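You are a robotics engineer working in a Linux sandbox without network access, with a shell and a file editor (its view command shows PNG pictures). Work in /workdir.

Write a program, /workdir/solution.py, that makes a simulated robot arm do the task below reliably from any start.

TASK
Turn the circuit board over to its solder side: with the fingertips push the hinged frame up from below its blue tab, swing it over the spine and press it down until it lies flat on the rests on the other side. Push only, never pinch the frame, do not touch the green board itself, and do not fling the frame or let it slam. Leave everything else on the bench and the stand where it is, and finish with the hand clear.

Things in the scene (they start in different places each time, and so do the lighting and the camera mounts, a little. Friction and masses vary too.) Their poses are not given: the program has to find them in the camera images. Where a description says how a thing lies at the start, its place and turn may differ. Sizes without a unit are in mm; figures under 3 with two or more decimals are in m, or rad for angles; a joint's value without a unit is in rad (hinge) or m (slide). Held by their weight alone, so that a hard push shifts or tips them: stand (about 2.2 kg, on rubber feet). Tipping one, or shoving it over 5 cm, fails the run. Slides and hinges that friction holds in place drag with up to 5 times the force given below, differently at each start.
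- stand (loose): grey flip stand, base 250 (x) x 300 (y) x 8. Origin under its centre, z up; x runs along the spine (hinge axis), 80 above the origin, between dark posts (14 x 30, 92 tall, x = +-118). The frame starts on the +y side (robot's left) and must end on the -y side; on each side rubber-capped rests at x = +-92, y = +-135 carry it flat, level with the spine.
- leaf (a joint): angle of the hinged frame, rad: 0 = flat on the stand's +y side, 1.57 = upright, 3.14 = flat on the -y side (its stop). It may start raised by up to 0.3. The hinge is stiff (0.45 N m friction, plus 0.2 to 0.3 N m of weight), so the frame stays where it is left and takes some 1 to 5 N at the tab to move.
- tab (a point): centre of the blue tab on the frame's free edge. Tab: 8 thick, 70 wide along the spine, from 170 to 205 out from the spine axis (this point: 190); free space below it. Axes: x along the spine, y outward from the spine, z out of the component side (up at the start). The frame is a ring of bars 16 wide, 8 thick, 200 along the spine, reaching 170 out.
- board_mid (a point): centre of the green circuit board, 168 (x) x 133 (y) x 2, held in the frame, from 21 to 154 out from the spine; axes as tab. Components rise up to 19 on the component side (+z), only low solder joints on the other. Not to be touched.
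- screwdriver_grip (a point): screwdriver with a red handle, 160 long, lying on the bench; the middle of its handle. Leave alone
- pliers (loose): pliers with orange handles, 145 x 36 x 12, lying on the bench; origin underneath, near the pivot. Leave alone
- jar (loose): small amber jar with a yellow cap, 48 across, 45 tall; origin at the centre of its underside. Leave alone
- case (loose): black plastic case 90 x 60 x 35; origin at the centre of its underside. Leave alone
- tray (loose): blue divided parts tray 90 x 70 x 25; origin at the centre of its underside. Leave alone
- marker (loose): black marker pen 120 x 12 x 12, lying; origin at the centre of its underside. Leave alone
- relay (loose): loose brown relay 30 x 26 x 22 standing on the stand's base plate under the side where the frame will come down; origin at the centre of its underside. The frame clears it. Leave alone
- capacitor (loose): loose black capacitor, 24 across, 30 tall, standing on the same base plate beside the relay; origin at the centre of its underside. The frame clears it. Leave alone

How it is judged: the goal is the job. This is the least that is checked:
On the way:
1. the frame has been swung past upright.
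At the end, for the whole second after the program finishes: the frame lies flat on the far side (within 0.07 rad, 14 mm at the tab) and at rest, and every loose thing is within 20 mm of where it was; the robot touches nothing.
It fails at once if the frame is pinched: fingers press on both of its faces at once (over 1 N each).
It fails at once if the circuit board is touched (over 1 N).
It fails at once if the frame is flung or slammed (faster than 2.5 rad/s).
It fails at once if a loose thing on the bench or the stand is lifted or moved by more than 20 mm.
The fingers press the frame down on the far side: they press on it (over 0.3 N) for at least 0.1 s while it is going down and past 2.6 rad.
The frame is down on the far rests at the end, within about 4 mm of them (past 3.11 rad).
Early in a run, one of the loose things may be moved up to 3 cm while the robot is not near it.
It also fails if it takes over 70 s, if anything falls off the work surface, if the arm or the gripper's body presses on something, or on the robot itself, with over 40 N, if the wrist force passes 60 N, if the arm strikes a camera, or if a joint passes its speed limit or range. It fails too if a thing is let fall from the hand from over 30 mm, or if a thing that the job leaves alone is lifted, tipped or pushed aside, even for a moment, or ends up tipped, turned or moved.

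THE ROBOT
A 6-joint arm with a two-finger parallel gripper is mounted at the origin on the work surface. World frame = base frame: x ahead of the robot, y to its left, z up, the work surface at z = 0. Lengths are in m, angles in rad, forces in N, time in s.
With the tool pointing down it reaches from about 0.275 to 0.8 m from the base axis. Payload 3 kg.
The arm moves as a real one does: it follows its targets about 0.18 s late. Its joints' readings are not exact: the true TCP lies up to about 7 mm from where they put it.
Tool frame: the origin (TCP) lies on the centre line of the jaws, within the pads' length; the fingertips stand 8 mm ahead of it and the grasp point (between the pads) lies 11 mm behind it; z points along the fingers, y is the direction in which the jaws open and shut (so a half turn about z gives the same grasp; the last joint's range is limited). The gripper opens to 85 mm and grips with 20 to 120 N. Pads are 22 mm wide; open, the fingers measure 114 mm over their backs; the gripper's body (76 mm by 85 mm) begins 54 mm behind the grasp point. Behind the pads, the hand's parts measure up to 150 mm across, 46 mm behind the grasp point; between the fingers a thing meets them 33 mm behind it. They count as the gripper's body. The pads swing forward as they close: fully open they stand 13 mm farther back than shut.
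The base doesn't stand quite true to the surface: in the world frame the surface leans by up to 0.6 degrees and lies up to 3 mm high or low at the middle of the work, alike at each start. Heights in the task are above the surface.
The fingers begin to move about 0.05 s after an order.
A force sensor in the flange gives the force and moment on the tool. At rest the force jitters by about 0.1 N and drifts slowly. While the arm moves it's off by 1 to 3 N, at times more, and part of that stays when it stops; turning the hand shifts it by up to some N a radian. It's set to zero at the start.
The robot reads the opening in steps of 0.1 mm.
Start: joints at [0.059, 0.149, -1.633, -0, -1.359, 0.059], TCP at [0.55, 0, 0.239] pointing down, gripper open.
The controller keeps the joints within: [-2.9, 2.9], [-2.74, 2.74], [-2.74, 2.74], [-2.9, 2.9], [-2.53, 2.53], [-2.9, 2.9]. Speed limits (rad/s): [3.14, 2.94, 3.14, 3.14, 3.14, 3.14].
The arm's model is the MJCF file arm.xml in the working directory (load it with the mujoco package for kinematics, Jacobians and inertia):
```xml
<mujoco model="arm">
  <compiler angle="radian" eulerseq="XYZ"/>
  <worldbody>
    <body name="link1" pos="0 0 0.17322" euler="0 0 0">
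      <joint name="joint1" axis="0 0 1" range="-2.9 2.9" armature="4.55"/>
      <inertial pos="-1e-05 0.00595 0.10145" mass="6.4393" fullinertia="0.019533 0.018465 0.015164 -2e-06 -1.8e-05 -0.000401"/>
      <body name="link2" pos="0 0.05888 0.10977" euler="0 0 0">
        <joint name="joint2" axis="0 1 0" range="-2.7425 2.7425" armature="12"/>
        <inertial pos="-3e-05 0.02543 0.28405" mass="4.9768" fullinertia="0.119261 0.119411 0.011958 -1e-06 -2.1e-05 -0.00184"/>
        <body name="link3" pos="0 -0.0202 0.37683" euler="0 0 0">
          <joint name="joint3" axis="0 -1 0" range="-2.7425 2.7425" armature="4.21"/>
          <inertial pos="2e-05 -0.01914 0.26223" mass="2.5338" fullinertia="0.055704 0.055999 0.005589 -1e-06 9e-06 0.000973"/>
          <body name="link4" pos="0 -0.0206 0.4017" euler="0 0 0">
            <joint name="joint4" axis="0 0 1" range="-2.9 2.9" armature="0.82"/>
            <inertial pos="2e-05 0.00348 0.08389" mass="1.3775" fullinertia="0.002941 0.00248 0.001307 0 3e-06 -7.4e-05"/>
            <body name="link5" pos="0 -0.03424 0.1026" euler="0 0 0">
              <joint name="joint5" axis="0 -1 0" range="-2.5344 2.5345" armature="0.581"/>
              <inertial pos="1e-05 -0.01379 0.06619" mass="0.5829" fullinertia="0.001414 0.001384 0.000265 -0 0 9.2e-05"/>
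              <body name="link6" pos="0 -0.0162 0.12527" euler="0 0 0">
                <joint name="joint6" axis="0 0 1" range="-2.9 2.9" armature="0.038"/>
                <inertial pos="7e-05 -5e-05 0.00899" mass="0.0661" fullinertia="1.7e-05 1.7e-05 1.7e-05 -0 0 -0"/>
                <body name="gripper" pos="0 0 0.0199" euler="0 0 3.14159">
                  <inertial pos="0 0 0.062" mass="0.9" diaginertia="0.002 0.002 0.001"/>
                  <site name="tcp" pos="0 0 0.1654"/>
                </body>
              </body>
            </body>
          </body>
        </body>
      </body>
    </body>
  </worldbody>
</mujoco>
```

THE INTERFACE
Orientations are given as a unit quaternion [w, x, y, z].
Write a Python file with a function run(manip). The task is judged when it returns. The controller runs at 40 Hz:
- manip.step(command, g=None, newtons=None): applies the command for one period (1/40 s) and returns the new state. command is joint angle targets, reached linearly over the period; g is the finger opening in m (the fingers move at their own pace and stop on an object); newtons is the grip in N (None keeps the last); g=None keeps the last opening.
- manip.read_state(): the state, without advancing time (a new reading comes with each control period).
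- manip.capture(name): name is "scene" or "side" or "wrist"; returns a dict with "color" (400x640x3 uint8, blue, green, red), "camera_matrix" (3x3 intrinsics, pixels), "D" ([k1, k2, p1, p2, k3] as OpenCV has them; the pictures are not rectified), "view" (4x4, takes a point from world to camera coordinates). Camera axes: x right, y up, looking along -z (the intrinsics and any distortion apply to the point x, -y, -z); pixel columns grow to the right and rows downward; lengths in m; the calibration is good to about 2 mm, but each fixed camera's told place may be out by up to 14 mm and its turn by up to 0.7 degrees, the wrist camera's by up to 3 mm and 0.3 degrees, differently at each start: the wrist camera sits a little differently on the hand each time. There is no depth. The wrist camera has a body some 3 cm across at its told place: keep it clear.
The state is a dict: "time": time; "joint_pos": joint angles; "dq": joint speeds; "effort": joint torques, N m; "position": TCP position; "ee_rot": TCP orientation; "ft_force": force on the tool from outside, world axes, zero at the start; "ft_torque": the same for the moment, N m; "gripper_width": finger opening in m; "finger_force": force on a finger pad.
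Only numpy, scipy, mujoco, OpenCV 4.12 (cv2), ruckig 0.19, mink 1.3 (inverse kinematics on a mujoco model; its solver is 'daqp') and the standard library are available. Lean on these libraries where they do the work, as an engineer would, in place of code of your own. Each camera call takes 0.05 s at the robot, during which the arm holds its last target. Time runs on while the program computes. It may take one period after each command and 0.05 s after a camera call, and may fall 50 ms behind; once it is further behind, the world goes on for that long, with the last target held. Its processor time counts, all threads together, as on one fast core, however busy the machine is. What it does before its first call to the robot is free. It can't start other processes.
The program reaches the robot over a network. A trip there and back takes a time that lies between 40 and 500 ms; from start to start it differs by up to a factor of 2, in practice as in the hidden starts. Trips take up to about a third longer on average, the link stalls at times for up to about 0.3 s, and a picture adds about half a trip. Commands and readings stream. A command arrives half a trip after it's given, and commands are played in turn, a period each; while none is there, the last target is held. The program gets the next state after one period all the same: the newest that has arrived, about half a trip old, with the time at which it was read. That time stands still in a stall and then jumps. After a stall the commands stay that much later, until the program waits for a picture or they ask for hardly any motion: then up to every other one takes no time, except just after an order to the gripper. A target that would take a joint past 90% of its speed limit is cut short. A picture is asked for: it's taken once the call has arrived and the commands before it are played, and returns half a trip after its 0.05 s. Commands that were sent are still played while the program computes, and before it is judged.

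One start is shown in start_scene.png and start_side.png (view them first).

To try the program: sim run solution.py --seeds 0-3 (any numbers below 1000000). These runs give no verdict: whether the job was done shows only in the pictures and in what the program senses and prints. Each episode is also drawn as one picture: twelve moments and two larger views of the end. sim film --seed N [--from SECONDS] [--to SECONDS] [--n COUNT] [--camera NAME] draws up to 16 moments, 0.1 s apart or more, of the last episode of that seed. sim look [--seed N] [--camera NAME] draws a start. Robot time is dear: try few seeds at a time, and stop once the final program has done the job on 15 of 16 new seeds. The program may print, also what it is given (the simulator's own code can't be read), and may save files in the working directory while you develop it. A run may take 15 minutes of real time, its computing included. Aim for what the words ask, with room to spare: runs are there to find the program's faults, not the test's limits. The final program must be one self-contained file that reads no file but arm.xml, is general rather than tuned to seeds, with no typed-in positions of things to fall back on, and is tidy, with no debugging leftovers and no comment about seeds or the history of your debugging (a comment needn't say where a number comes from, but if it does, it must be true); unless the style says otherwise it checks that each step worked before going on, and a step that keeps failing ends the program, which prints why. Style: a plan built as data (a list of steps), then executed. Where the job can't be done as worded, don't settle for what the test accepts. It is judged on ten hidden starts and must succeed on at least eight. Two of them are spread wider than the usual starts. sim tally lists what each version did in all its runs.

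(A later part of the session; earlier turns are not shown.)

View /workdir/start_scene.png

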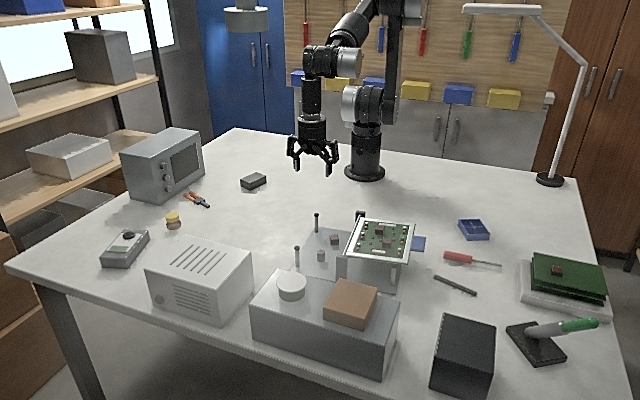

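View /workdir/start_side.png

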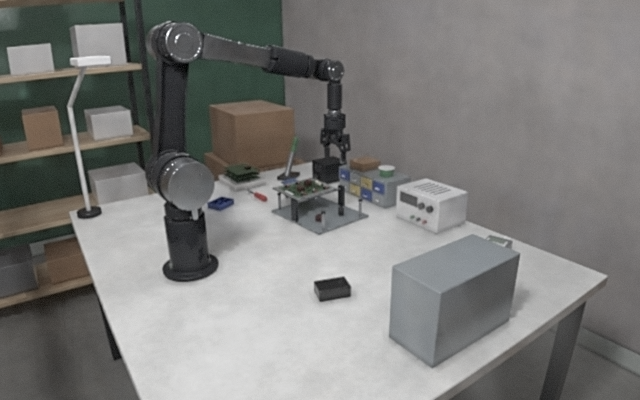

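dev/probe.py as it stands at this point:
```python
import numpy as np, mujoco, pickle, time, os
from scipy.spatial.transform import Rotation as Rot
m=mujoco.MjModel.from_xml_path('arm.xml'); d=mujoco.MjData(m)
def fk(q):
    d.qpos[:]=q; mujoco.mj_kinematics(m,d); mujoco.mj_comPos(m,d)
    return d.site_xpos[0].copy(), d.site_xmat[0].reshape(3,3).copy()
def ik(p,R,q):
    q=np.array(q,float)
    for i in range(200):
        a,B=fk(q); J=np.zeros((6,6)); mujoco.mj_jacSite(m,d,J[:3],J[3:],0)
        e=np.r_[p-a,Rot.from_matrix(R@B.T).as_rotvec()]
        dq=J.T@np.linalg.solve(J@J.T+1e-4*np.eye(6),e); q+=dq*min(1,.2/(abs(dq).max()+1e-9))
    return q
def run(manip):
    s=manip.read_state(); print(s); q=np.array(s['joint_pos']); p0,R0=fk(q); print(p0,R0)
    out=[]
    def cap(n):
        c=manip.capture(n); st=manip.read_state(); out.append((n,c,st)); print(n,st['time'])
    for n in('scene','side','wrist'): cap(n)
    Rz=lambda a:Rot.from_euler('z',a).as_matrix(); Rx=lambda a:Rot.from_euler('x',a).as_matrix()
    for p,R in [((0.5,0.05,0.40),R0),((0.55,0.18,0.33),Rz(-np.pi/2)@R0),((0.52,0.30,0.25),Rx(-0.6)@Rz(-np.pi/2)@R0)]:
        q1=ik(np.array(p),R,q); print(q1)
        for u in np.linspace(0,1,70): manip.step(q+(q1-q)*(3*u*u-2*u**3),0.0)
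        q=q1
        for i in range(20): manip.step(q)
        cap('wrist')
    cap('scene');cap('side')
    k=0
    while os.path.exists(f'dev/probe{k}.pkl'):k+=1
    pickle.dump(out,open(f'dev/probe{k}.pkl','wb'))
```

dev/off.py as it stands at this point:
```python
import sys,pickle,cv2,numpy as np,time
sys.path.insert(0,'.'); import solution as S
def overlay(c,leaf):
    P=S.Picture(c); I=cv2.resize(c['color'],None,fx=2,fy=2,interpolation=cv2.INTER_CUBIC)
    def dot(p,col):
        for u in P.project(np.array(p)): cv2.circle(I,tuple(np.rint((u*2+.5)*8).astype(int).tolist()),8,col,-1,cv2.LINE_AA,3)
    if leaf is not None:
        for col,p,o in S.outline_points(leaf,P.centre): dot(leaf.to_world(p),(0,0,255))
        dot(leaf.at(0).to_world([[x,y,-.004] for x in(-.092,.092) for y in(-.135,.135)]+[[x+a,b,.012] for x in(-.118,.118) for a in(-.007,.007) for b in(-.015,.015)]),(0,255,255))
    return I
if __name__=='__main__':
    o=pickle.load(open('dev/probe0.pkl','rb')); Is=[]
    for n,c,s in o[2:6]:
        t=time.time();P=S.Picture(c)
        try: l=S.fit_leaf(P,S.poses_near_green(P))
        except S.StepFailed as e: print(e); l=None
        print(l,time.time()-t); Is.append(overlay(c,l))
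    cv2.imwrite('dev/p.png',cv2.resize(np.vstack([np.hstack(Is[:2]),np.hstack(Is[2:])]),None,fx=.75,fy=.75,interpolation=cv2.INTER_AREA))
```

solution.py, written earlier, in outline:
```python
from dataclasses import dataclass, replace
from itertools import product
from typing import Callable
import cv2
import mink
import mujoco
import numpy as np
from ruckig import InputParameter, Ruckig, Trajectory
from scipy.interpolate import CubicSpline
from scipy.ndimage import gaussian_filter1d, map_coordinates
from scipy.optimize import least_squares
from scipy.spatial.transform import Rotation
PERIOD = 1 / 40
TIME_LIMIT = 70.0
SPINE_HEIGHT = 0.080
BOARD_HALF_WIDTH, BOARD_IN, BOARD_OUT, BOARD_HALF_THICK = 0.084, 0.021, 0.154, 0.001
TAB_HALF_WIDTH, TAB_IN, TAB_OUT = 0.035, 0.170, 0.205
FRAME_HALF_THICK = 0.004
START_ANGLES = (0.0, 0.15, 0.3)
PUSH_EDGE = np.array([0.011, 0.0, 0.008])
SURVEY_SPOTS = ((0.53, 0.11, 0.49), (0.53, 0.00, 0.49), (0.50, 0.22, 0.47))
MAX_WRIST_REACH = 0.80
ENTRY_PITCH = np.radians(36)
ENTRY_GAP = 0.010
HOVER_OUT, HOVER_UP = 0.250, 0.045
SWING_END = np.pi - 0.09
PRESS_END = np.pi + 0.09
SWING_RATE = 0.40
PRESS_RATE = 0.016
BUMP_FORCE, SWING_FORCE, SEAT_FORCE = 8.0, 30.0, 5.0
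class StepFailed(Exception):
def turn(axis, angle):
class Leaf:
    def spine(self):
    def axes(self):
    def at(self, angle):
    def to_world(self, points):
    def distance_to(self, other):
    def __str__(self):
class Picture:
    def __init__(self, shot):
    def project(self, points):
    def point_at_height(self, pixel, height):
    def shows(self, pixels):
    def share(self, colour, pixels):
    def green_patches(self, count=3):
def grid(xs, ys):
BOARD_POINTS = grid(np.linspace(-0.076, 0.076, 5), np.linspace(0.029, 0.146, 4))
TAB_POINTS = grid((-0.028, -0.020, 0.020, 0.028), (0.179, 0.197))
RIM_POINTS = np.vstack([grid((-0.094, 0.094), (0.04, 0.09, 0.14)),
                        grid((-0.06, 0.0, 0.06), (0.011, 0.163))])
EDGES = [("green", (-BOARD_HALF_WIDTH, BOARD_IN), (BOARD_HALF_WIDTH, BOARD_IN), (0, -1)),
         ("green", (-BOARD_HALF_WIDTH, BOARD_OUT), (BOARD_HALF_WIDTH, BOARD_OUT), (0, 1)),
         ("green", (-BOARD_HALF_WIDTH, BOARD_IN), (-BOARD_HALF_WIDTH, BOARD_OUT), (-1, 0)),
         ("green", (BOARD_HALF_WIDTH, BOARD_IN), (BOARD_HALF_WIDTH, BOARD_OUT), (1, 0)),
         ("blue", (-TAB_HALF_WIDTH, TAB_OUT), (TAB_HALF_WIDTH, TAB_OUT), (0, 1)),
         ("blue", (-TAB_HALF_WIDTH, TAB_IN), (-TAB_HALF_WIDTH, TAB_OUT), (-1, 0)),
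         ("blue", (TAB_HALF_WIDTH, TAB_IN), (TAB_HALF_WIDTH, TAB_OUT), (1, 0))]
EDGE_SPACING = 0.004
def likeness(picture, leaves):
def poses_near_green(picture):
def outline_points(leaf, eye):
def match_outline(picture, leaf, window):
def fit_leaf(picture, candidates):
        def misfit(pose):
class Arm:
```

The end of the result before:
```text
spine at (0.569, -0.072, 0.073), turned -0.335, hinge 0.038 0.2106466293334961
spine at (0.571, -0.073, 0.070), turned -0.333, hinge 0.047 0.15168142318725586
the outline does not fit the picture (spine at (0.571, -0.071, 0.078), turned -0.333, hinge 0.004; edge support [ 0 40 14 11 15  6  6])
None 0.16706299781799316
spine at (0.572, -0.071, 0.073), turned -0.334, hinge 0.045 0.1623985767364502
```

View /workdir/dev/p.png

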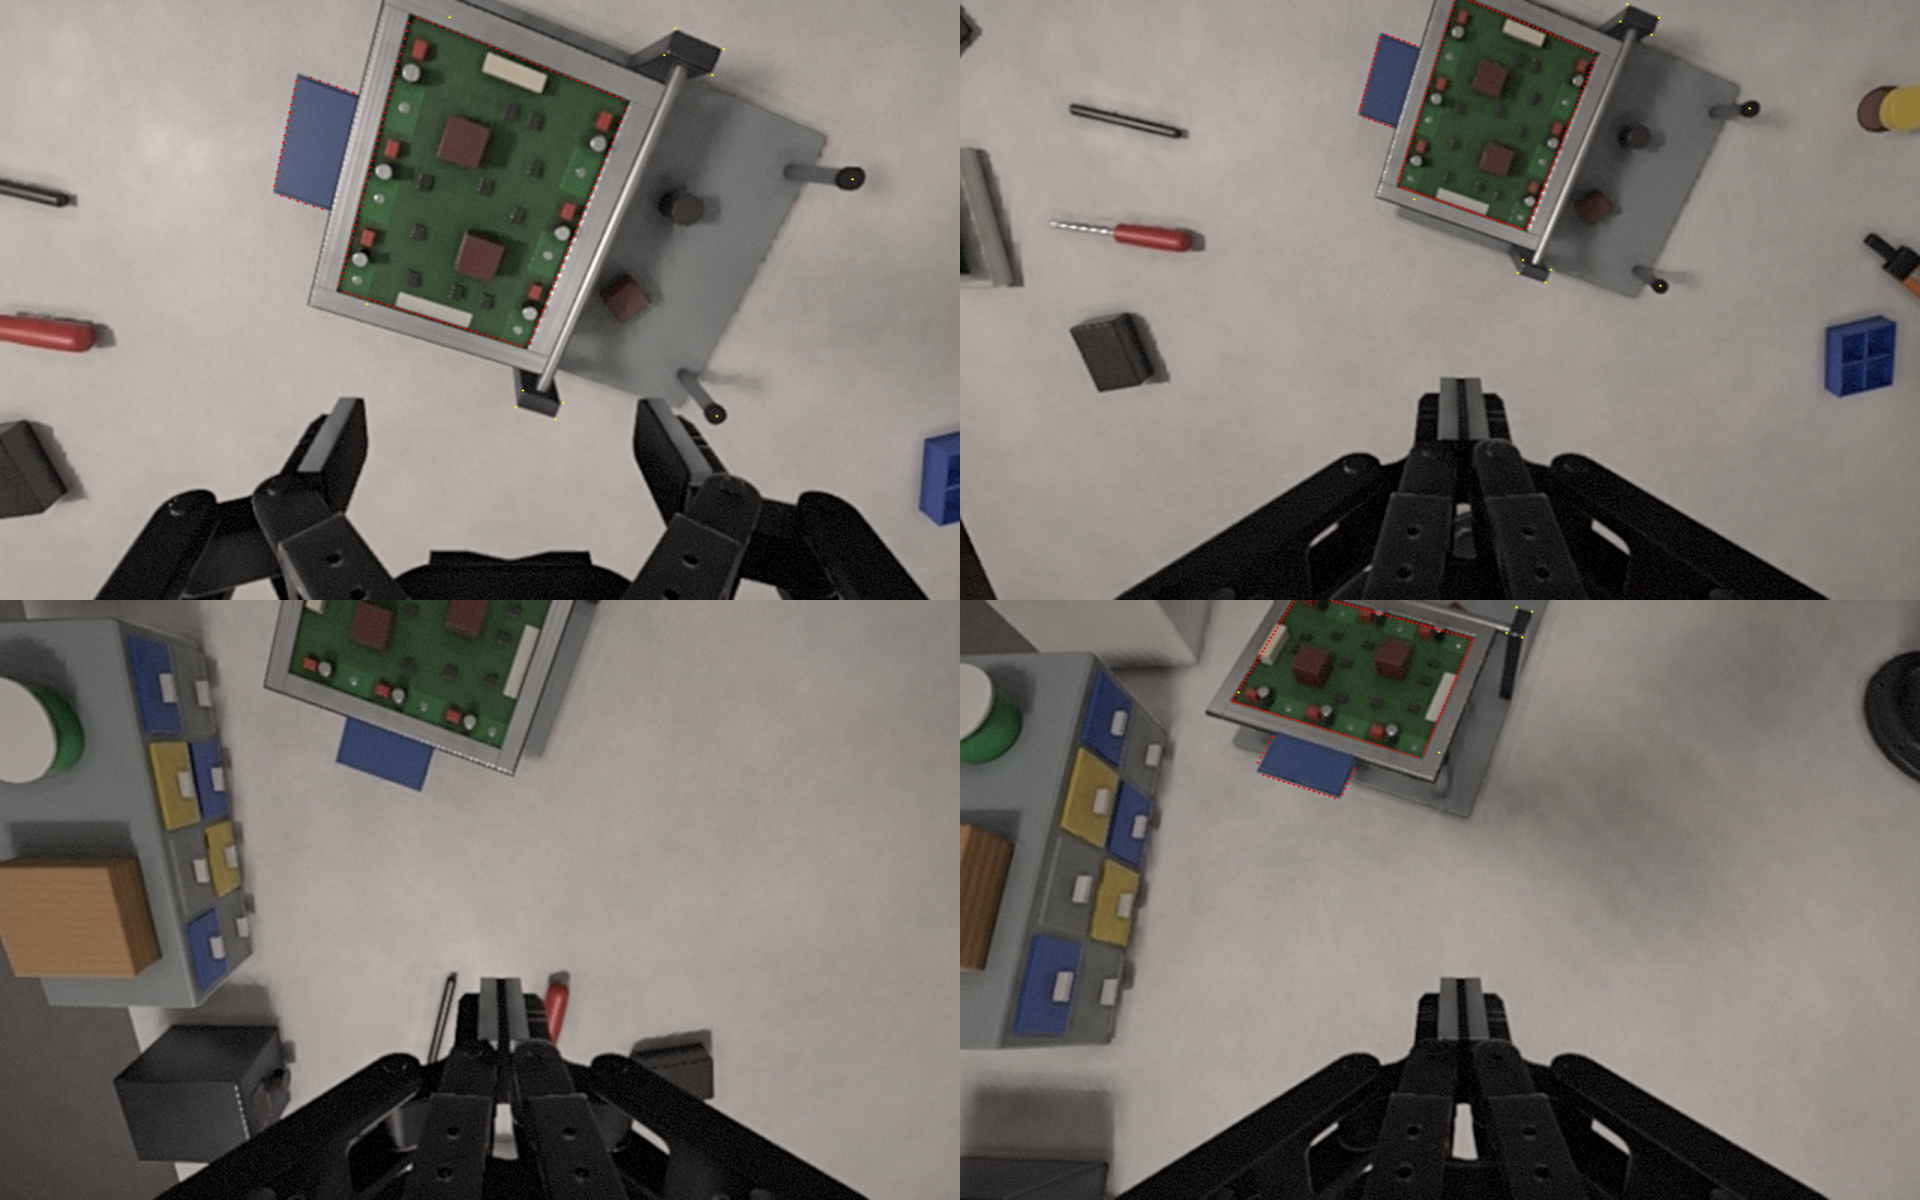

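```bash
cd /workdir; cat > dev/reach.py <<'E'
import sys,numpy as np,itertools
sys.path.insert(0,'.'); import solution as S
np.set_printoptions(precision=2,suppress=True,linewidth=200)
class M:
    def read_state(s): return dict(joint_pos=np.array([0.059,0.149,-1.633,0,-1.359,0.059]),ft_force=np.zeros(3))
J=S.Job(M()); A=J.arm
for sp in S.SURVEY_SPOTS: q0=A.solve((np.array(sp),S.hand_rotation(0,np.pi/2)),A.home); print(q0)
for x,y,yaw in itertools.product((.42,.55,.68),(-.15,0,.15),(-.6,0,.6)):
    J.leaf=S.Leaf(x,y,.08,yaw,0.); J.plan_swing(); sw=J.swing
    try:
        q=A.solve(sw.hover(),q0); Q=[];W=[]
        an=np.linspace(0,3.2,33)
        for a in an: p=sw.pose(a); q=A.solve(p,q); Q.append(q); W.append(p[0]-.31*p[1][:,2])
        A.solve(J.overhead(),q)
        Q=np.array(Q); print(x,y,yaw,'skew',round(np.degrees(sw.skew)),Q.min(0),Q.max(0),'rate',(abs(np.diff(Q,axis=0)).max()/.1).round(1),'wrist',W[0])
    except S.StepFailed as e: print(x,y,yaw,np.degrees(sw.skew),e)
E
python dev/reach.py
cat > dev/rec.txt <<'E'

import pickle, os
class _Rec:
    def __init__(s,m): s.m=m; s.log=[]; s.shots=[]
    def read_state(s): return s.m.read_state()
    def step(s,q,g=None,n=None):
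        st=s.m.step(q,g,n); s.log.append((np.array(q),st)); return st
    def capture(s,n):
        c=s.m.capture(n); s.shots.append((len(s.log),c)); return c
_run=run
def run(manip):
    r=_Rec(manip)
    try: _run(r)
    finally:
        k=0
        while os.path.exists(f'dev/log{k}.pkl'): k+=1
        pickle.dump((r.log,r.shots),open(f'dev/log{k}.pkl','wb')); print('log',k)
E
```

```text
[ 0.26  0.15 -1.13 -0.   -1.86  1.84]
[ 0.06  0.12 -1.16 -0.   -1.86  1.63]
[ 0.47  0.15 -1.17 -0.   -1.82  2.04]
0.42 -0.15 -0.6 skew 0 [-0.67 -0.17 -2.11 -0.51 -1.84  1.5 ] [ 0.36  0.88 -1.33  0.   -1.01  2.65] rate 0.7 wrist [0.67 0.22 0.24]
0.42 -0.15 0 skew 0 [-0.6  -0.21 -2.05 -0.7  -1.55  0.97] [ 0.66  0.49 -1.79  0.   -1.04  2.62] rate 1.0 wrist [0.42 0.3  0.24]
0.42 -0.15 0.6 skew 0 [-0.46 -0.66 -2.65 -0.94 -1.4   0.51] [ 0.98  0.42 -1.62  0.   -1.08  2.63] rate 1.3 wrist [0.17 0.22 0.24]
0.42 0 -0.6 skew 15 [-0.34 -0.35 -2.33 -0.51 -1.87  1.83] [ 0.62  0.94 -1.23  0.   -1.03  2.63] rate 0.8 wrist [0.61 0.4  0.24]
0.42 0 0 skew 0 [-0.33 -0.21 -2.06 -0.57 -1.71  1.24] [ 0.86  0.68 -1.66  0.   -1.01  2.66] rate 0.9 wrist [0.42 0.45 0.24]
0.42 0 0.6 skew 0 [-0.22 -0.41 -2.31 -0.76 -1.5   0.76] [ 1.2   0.28 -1.79  0.   -1.04  2.66] rate 1.2 wrist [0.17 0.37 0.24]
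0.42 0.15 -0.6 skew 45 [ 0.11 -0.42 -2.41 -0.67 -1.78  2.28] [ 0.9   0.96 -1.23  0.   -1.06  2.48] rate 0.7 wrist [0.48 0.56 0.24]
0.42 0.15 0 skew 0 [ 0.01 -0.19 -2.15 -0.48 -1.89  1.58] [ 1.    0.94 -1.23  0.   -1.01  2.66] rate 0.7 wrist [0.42 0.6  0.24]
0.42 0.15 0.6 skew 0 [ 0.07 -0.18 -1.99 -0.67 -1.59  1.04] [ 1.31  0.55 -1.82  0.   -1.03  2.62] rate 1.0 wrist [0.17 0.52 0.24]
0.55 -0.15 -0.6 skew 25 [-0.52  0.14 -1.82 -0.76 -1.67  1.65] [ 0.39  0.97 -1.2   0.   -1.04  2.36] rate 0.6 wrist [0.7  0.26 0.24]
0.55 -0.15 0 skew 0 [-0.49  0.14 -1.71 -0.78 -1.54  1.08] [ 0.53  0.7  -1.46  0.   -1.12  2.47] rate 0.8 wrist [0.55 0.3  0.24]
0.55 -0.15 0.6 skew 0 [-0.38 -0.24 -2.42 -1.18 -1.39  0.59] [ 0.66  0.7  -1.21  0.   -1.06  2.52] rate 1.2 wrist [0.3  0.22 0.24]
0.55 0 -0.6 skew 45 [-0.25  0.   -2.01 -0.83 -1.63  1.92] [ 0.62  0.95 -1.25  0.   -1.02  2.32] rate 0.6 wrist [0.61 0.41 0.24]
0.55 0 0 skew 0 [-0.26  0.14 -1.71 -0.67 -1.72  1.31] [ 0.72  0.88 -1.34  0.   -1.07  2.5 ] rate 0.7 wrist [0.55 0.45 0.24]
0.55 0 0.6 skew 0 [-0.17 -0.07 -2.12 -0.95 -1.36  0.8 ] [ 0.93  0.58 -1.39  0.   -1.15  2.52] rate 1.0 wrist [0.3  0.37 0.24]
0.55 0.15 -0.6 45.0 the hand cannot reach [0.69 0.37 0.12]
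0.55 0.15 0 skew 20 [ 0.01  0.16 -1.79 -0.75 -1.68  1.58] [ 0.93  0.96 -1.21  0.   -1.05  2.38] rate 0.6 wrist [0.46 0.59 0.24]
0.55 0.15 0.6 skew 0 [ 0.05  0.12 -1.78 -0.81 -1.49  1.03] [ 1.09  0.65 -1.43  0.   -1.13  2.48] rate 0.9 wrist [0.3  0.52 0.24]
0.68 -0.15 -0.6 skew 45 [-0.42  0.45 -1.47 -0.95 -1.6   1.75] [ 0.36  1.07 -1.03  0.   -1.13  2.11] rate 0.6 wrist [0.74 0.26 0.24]
0.68 -0.15 0 skew 0 [-0.41  0.49 -1.28 -0.82 -1.58  1.16] [ 0.44  0.96 -1.01  0.   -1.27  2.3 ] rate 0.7 wrist [0.68 0.3  0.24]
0.68 -0.15 0.6 skew 0 [-0.32  0.11 -2.12 -1.26 -1.57  0.65] [ 0.48  1.09 -0.58  0.   -1.    2.4 ] rate 1.2 wrist [0.43 0.22 0.24]
0.68 0 -0.6 45.0 the hand cannot reach [0.82 0.22 0.12]
0.68 0 0 skew 15 [-0.21  0.48 -1.28 -0.85 -1.56  1.36] [ 0.65  0.99 -1.17  0.   -1.19  2.26] rate 0.6 wrist [0.61 0.44 0.24]
0.68 0 0.6 skew 0 [-0.15  0.23 -1.86 -1.05 -1.5   0.83] [ 0.74  0.93 -0.84  0.   -1.18  2.38] rate 1.0 wrist [0.43 0.37 0.24]
0.68 0.15 -0.6 45.0 the hand cannot reach [0.82 0.37 0.12]
0.68 0.15 0 skew 40 [ 0.01  0.5  -1.37 -0.98 -1.53  1.58] [ 0.83  0.96 -1.13  0.   -1.16  2.16] rate 0.6 wrist [0.51 0.54 0.24]
0.68 0.15 0.6 skew 0 [ 0.05  0.41 -1.51 -0.91 -1.49  1.02] [ 0.91  0.89 -0.9   0.   -1.31  2.32] rate 0.8 wrist [0.43 0.52 0.24]
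```

```bash
cd /workdir; cat solution.py dev/rec.txt > dev/try.py; sim run dev/try.py --seeds 2
cat > dev/plot.py <<'E'
import sys,pickle,cv2,numpy as np
sys.path.insert(0,'.');sys.path.insert(0,'dev'); import solution as S; from probe import fk
np.set_printoptions(precision=1,suppress=True,linewidth=200)
log,shots=pickle.load(open(f'dev/log{sys.argv[1]}.pkl','rb'))
t0,t1,n=float(sys.argv[2]),float(sys.argv[3]),int(sys.argv[4])
for i,(q,s) in enumerate(log):
    if t0<=s['time']<=t1 and i%n==0: print(i,round(s['time'],2),fk(q)[0]*1e3,s['position']*1e3,s['ft_force'],round(s['finger_force'],1),round(s['gripper_width']*1e3,1))
I=[c['color'] for _,c in shots]
while len(I)%3:I.append(I[0]*0)
cv2.imwrite('dev/p.png',np.vstack([np.hstack(I[i:i+3]) for i in range(0,len(I),3)]))
E
python dev/plot.py 0 0 70 10
```

```text
seed 2: ran (9.91 s)
  peaks (forces smoothed over 0.04 s; joint_speed as a share of its limit): {'wrist_N': 1.46, 'joint_speed': 0.4}
  printed:
    find the stand spine at (0.572, -0.070, 0.073), turned -0.337, hinge 0.005 2.6333
    line up beside the tab spine at (0.571, -0.070, 0.074), turned -0.333, hinge 0.048 4.625
    slide under the tab failed the outline does not fit the picture (spine at (0.570, -0.070, 0.074), turned -0.333, hinge 0.047; edge support [23 40 31 19  0  0  3])
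    log 0
seed 2 drawn, picture: /workdir/pics/film_2_2.png
1 run
0 0.0 [549.8   0.1 238.8] [549.8   0.  238.8] [0. 0. 0.] 0.0 85.4
10 0.23 [553.1  10.8 255.7] [549.8   0.  238.7] [-0.1 -0.  -0.2] 0.0 67.5
20 0.47 [557.7  25.7 289.4] [549.6   1.1 240. ] [ 0.3 -0.1 -1.3] 0.0 30.9
30 0.73 [559.6  40.5 323.4] [555.2  15.6 269.6] [ 0.  -1.  -0.6] 0.0 0.0
40 0.98 [558.9  55.1 357.5] [558.8  30.5 303.3] [-0.8 -0.4  1. ] 0.0 0.0
50 1.24 [555.5  69.3 391.5] [559.6  45.8 338.7] [-0.6 -0.7 -0.3] 0.0 0.0
60 1.49 [549.6  82.9 425.3] [557.7  60.2 373. ] [-0.  -1.5 -1.2] 0.0 0.0
70 1.73 [541.   95.6 458.8] [553.3  73.7 406. ] [-1.5 -1.5 -0.9] 0.0 0.0
80 1.98 [531.2 107.6 487.6] [546.5  86.5 438.8] [-2.7 -0.4 -1.4] 0.0 0.0
90 2.23 [530. 110. 490.] [537.   98.9 472. ] [-2.3 -0.2 -0.7] 0.0 0.0
100 2.48 [530. 110. 490.] [530.2 108.5 490.2] [-2.3 -0.9 -0.4] 0.0 0.0
110 2.92 [531.2 110.9 490. ] [529.9 109.9 490. ] [-2.3 -0.8 -0.3] 0.0 0.0
120 3.17 [555.  125.6 466.5] [530.9 112.2 490. ] [-2.5 -1.6  0.1] 0.0 0.0
130 3.42 [602.3 132.5 365.9] [553.2 123.7 468.1] [-3.8 -1.2  2. ] 0.0 0.0
140 3.67 [633.2 140.2 225.6] [598.8 132.1 373.7] [-3.2 -3.   2.9] 0.0 0.0
150 3.92 [647.3 153.1 135. ] [630.7 140.  236.6] [-1.2  1.4  1.5] 0.0 0.0
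160 4.18 [655.1 178.5 114.8] [644.6 152.7 140.1] [-4.4  0.6  0.5] 0.0 0.0
170 4.42 [655.4 179.1 114.6] [652.1 176.  114.9] [-3.   0.4  0.4] 0.0 0.0
180 4.86 [655.4 179.1 114.6] [655.6 179.  115.9] [-2.1  0.2  1. ] 0.0 0.0
190 5.11 [653.9 177.4 112. ] [655.4 178.9 114.6] [-2.2  0.1  0.8] 0.0 0.0
200 5.35 [648.5 171.2 102.1] [655.9 178.9 112.4] [-2.3  0.7  1.7] 0.0 0.0
210 5.61 [641.3 163.   88.9] [648.5 172.8 100.1] [-2.2  0.8  1.3] 0.0 0.0
220 5.86 [636.9 157.9  80.8] [641.8 166.7  90.5] [-2.5 -0.2  1.3] 0.0 0.0
230 6.11 [636.1 157.1  79.5] [637.3 159.1  81.8] [-2.2  0.6  1. ] 0.0 0.0
240 6.36 [636.1 156.4  79. ] [636.4 157.2  79.8] [-2.   0.3  0.9] 0.0 0.0
250 6.61 [635.9 153.1  76.6] [636.2 156.5  79. ] [-2.2  0.4  0.7] 0.0 0.0
260 6.85 [635.4 147.4  72.4] [635.6 153.6  76.6] [-1.8  0.5  1.5] 0.0 0.0
270 7.12 [635.  141.3  68. ] [634.6 148.   71.7] [-1.8  0.7  1.3] 0.0 0.0
280 7.36 [634.6 135.3  63.6] [634.6 141.9  67.9] [-2.5  1.1  1.3] 0.0 0.0
290 7.61 [634.1 129.2  59.2] [634.5 135.8  63.8] [-1.9  0.6  1.9] 0.0 0.0
300 7.87 [633.8 123.8  55.2] [634.1 129.5  59.3] [-2.9  0.7  1.1] 0.0 0.0
310 8.11 [633.6 121.1  53.2] [633.8 124.2  55.5] [-1.9  0.7  1.8] 0.0 0.0
320 8.35 [633.5 120.8  53. ] [633.6 121.3  53.5] [-2.2  0.8  1.2] 0.0 0.0
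```

View /workdir/dev/p.png

View /workdir/pics/film_2_2.png

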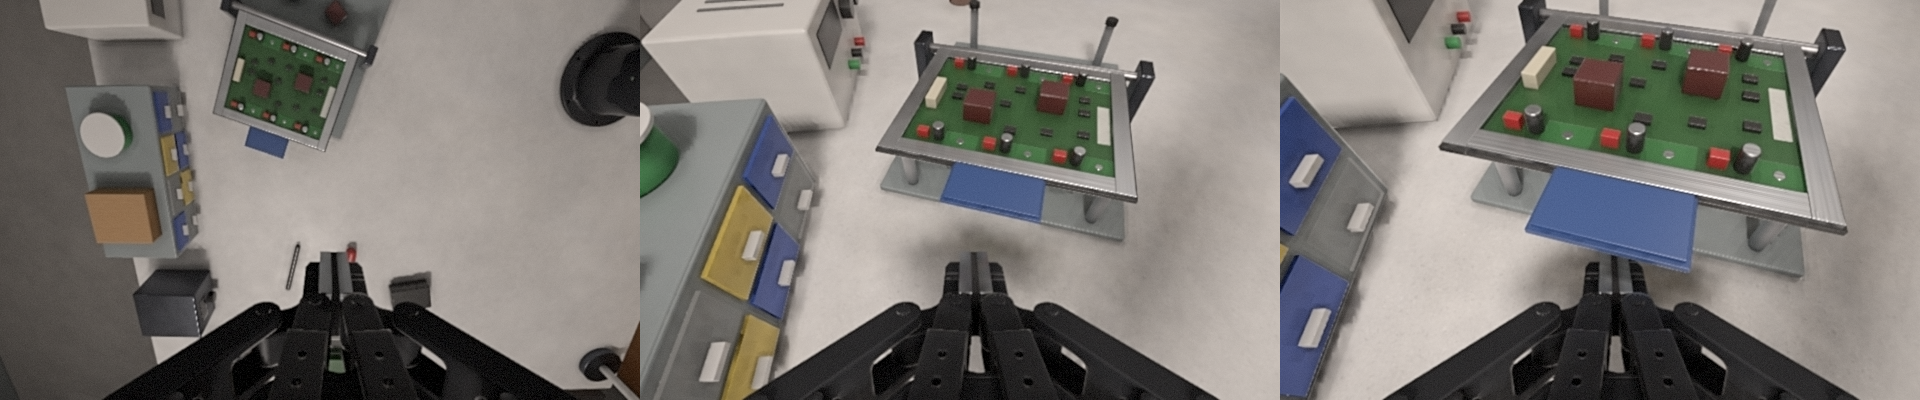

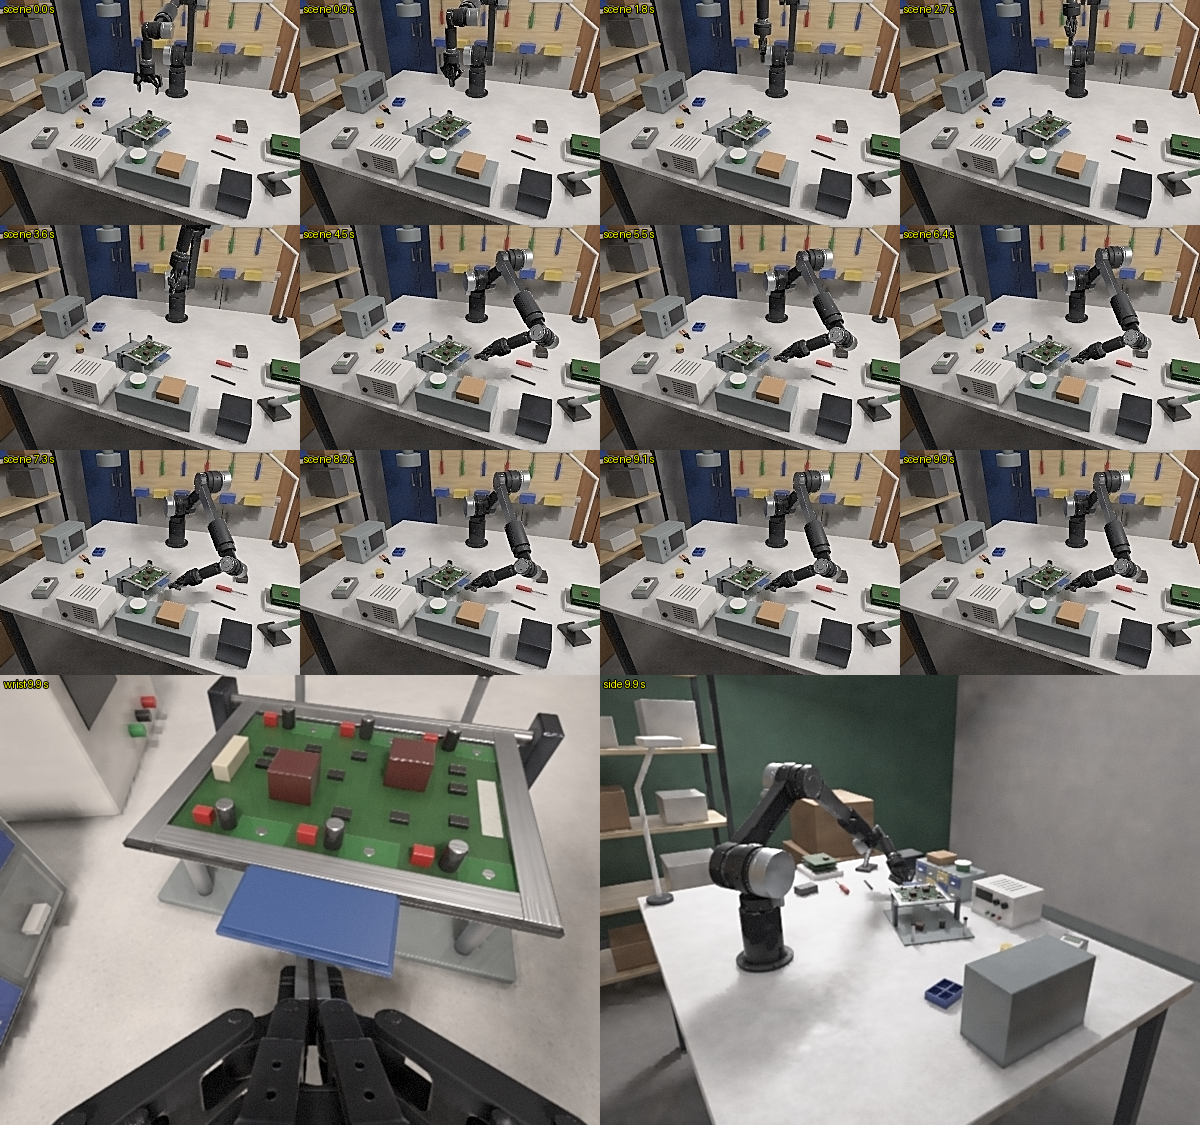

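```bash
cd /workdir; cat > dev/o2.py <<'E'
import sys,pickle,cv2,numpy as np
sys.path.insert(0,'.');sys.path.insert(0,'dev'); import solution as S; from off import overlay
log,shots=pickle.load(open('dev/log0.pkl','rb'))
l=S.Leaf(.5702,-.0702,.074,-.333,.047); out=[]
for k,box in((1,(520,280,880,520)),(2,(440,300,920,620))):
    c=shots[k][1];P=S.Picture(c);I=overlay(c,l)
    for h,col in((.004,(0,255,0)),(-.004,(0,255,255))):
        for u in P.project(l.to_world([[x,y,h] for x in(-.035,.035,-.1,.1) for y in(.17,.205)]+[[x,.17,h] for x in np.linspace(-.1,.1,9)])): cv2.circle(I,tuple(np.rint(u*2+.5).astype(int).tolist()),1,col,-1)
    out.append(cv2.resize(I[box[1]:box[3],box[0]:box[2]],(960,640),interpolation=cv2.INTER_CUBIC))
cv2.imwrite('dev/p.png',np.hstack(out))
E
python dev/o2.py
```

View /workdir/dev/p.png

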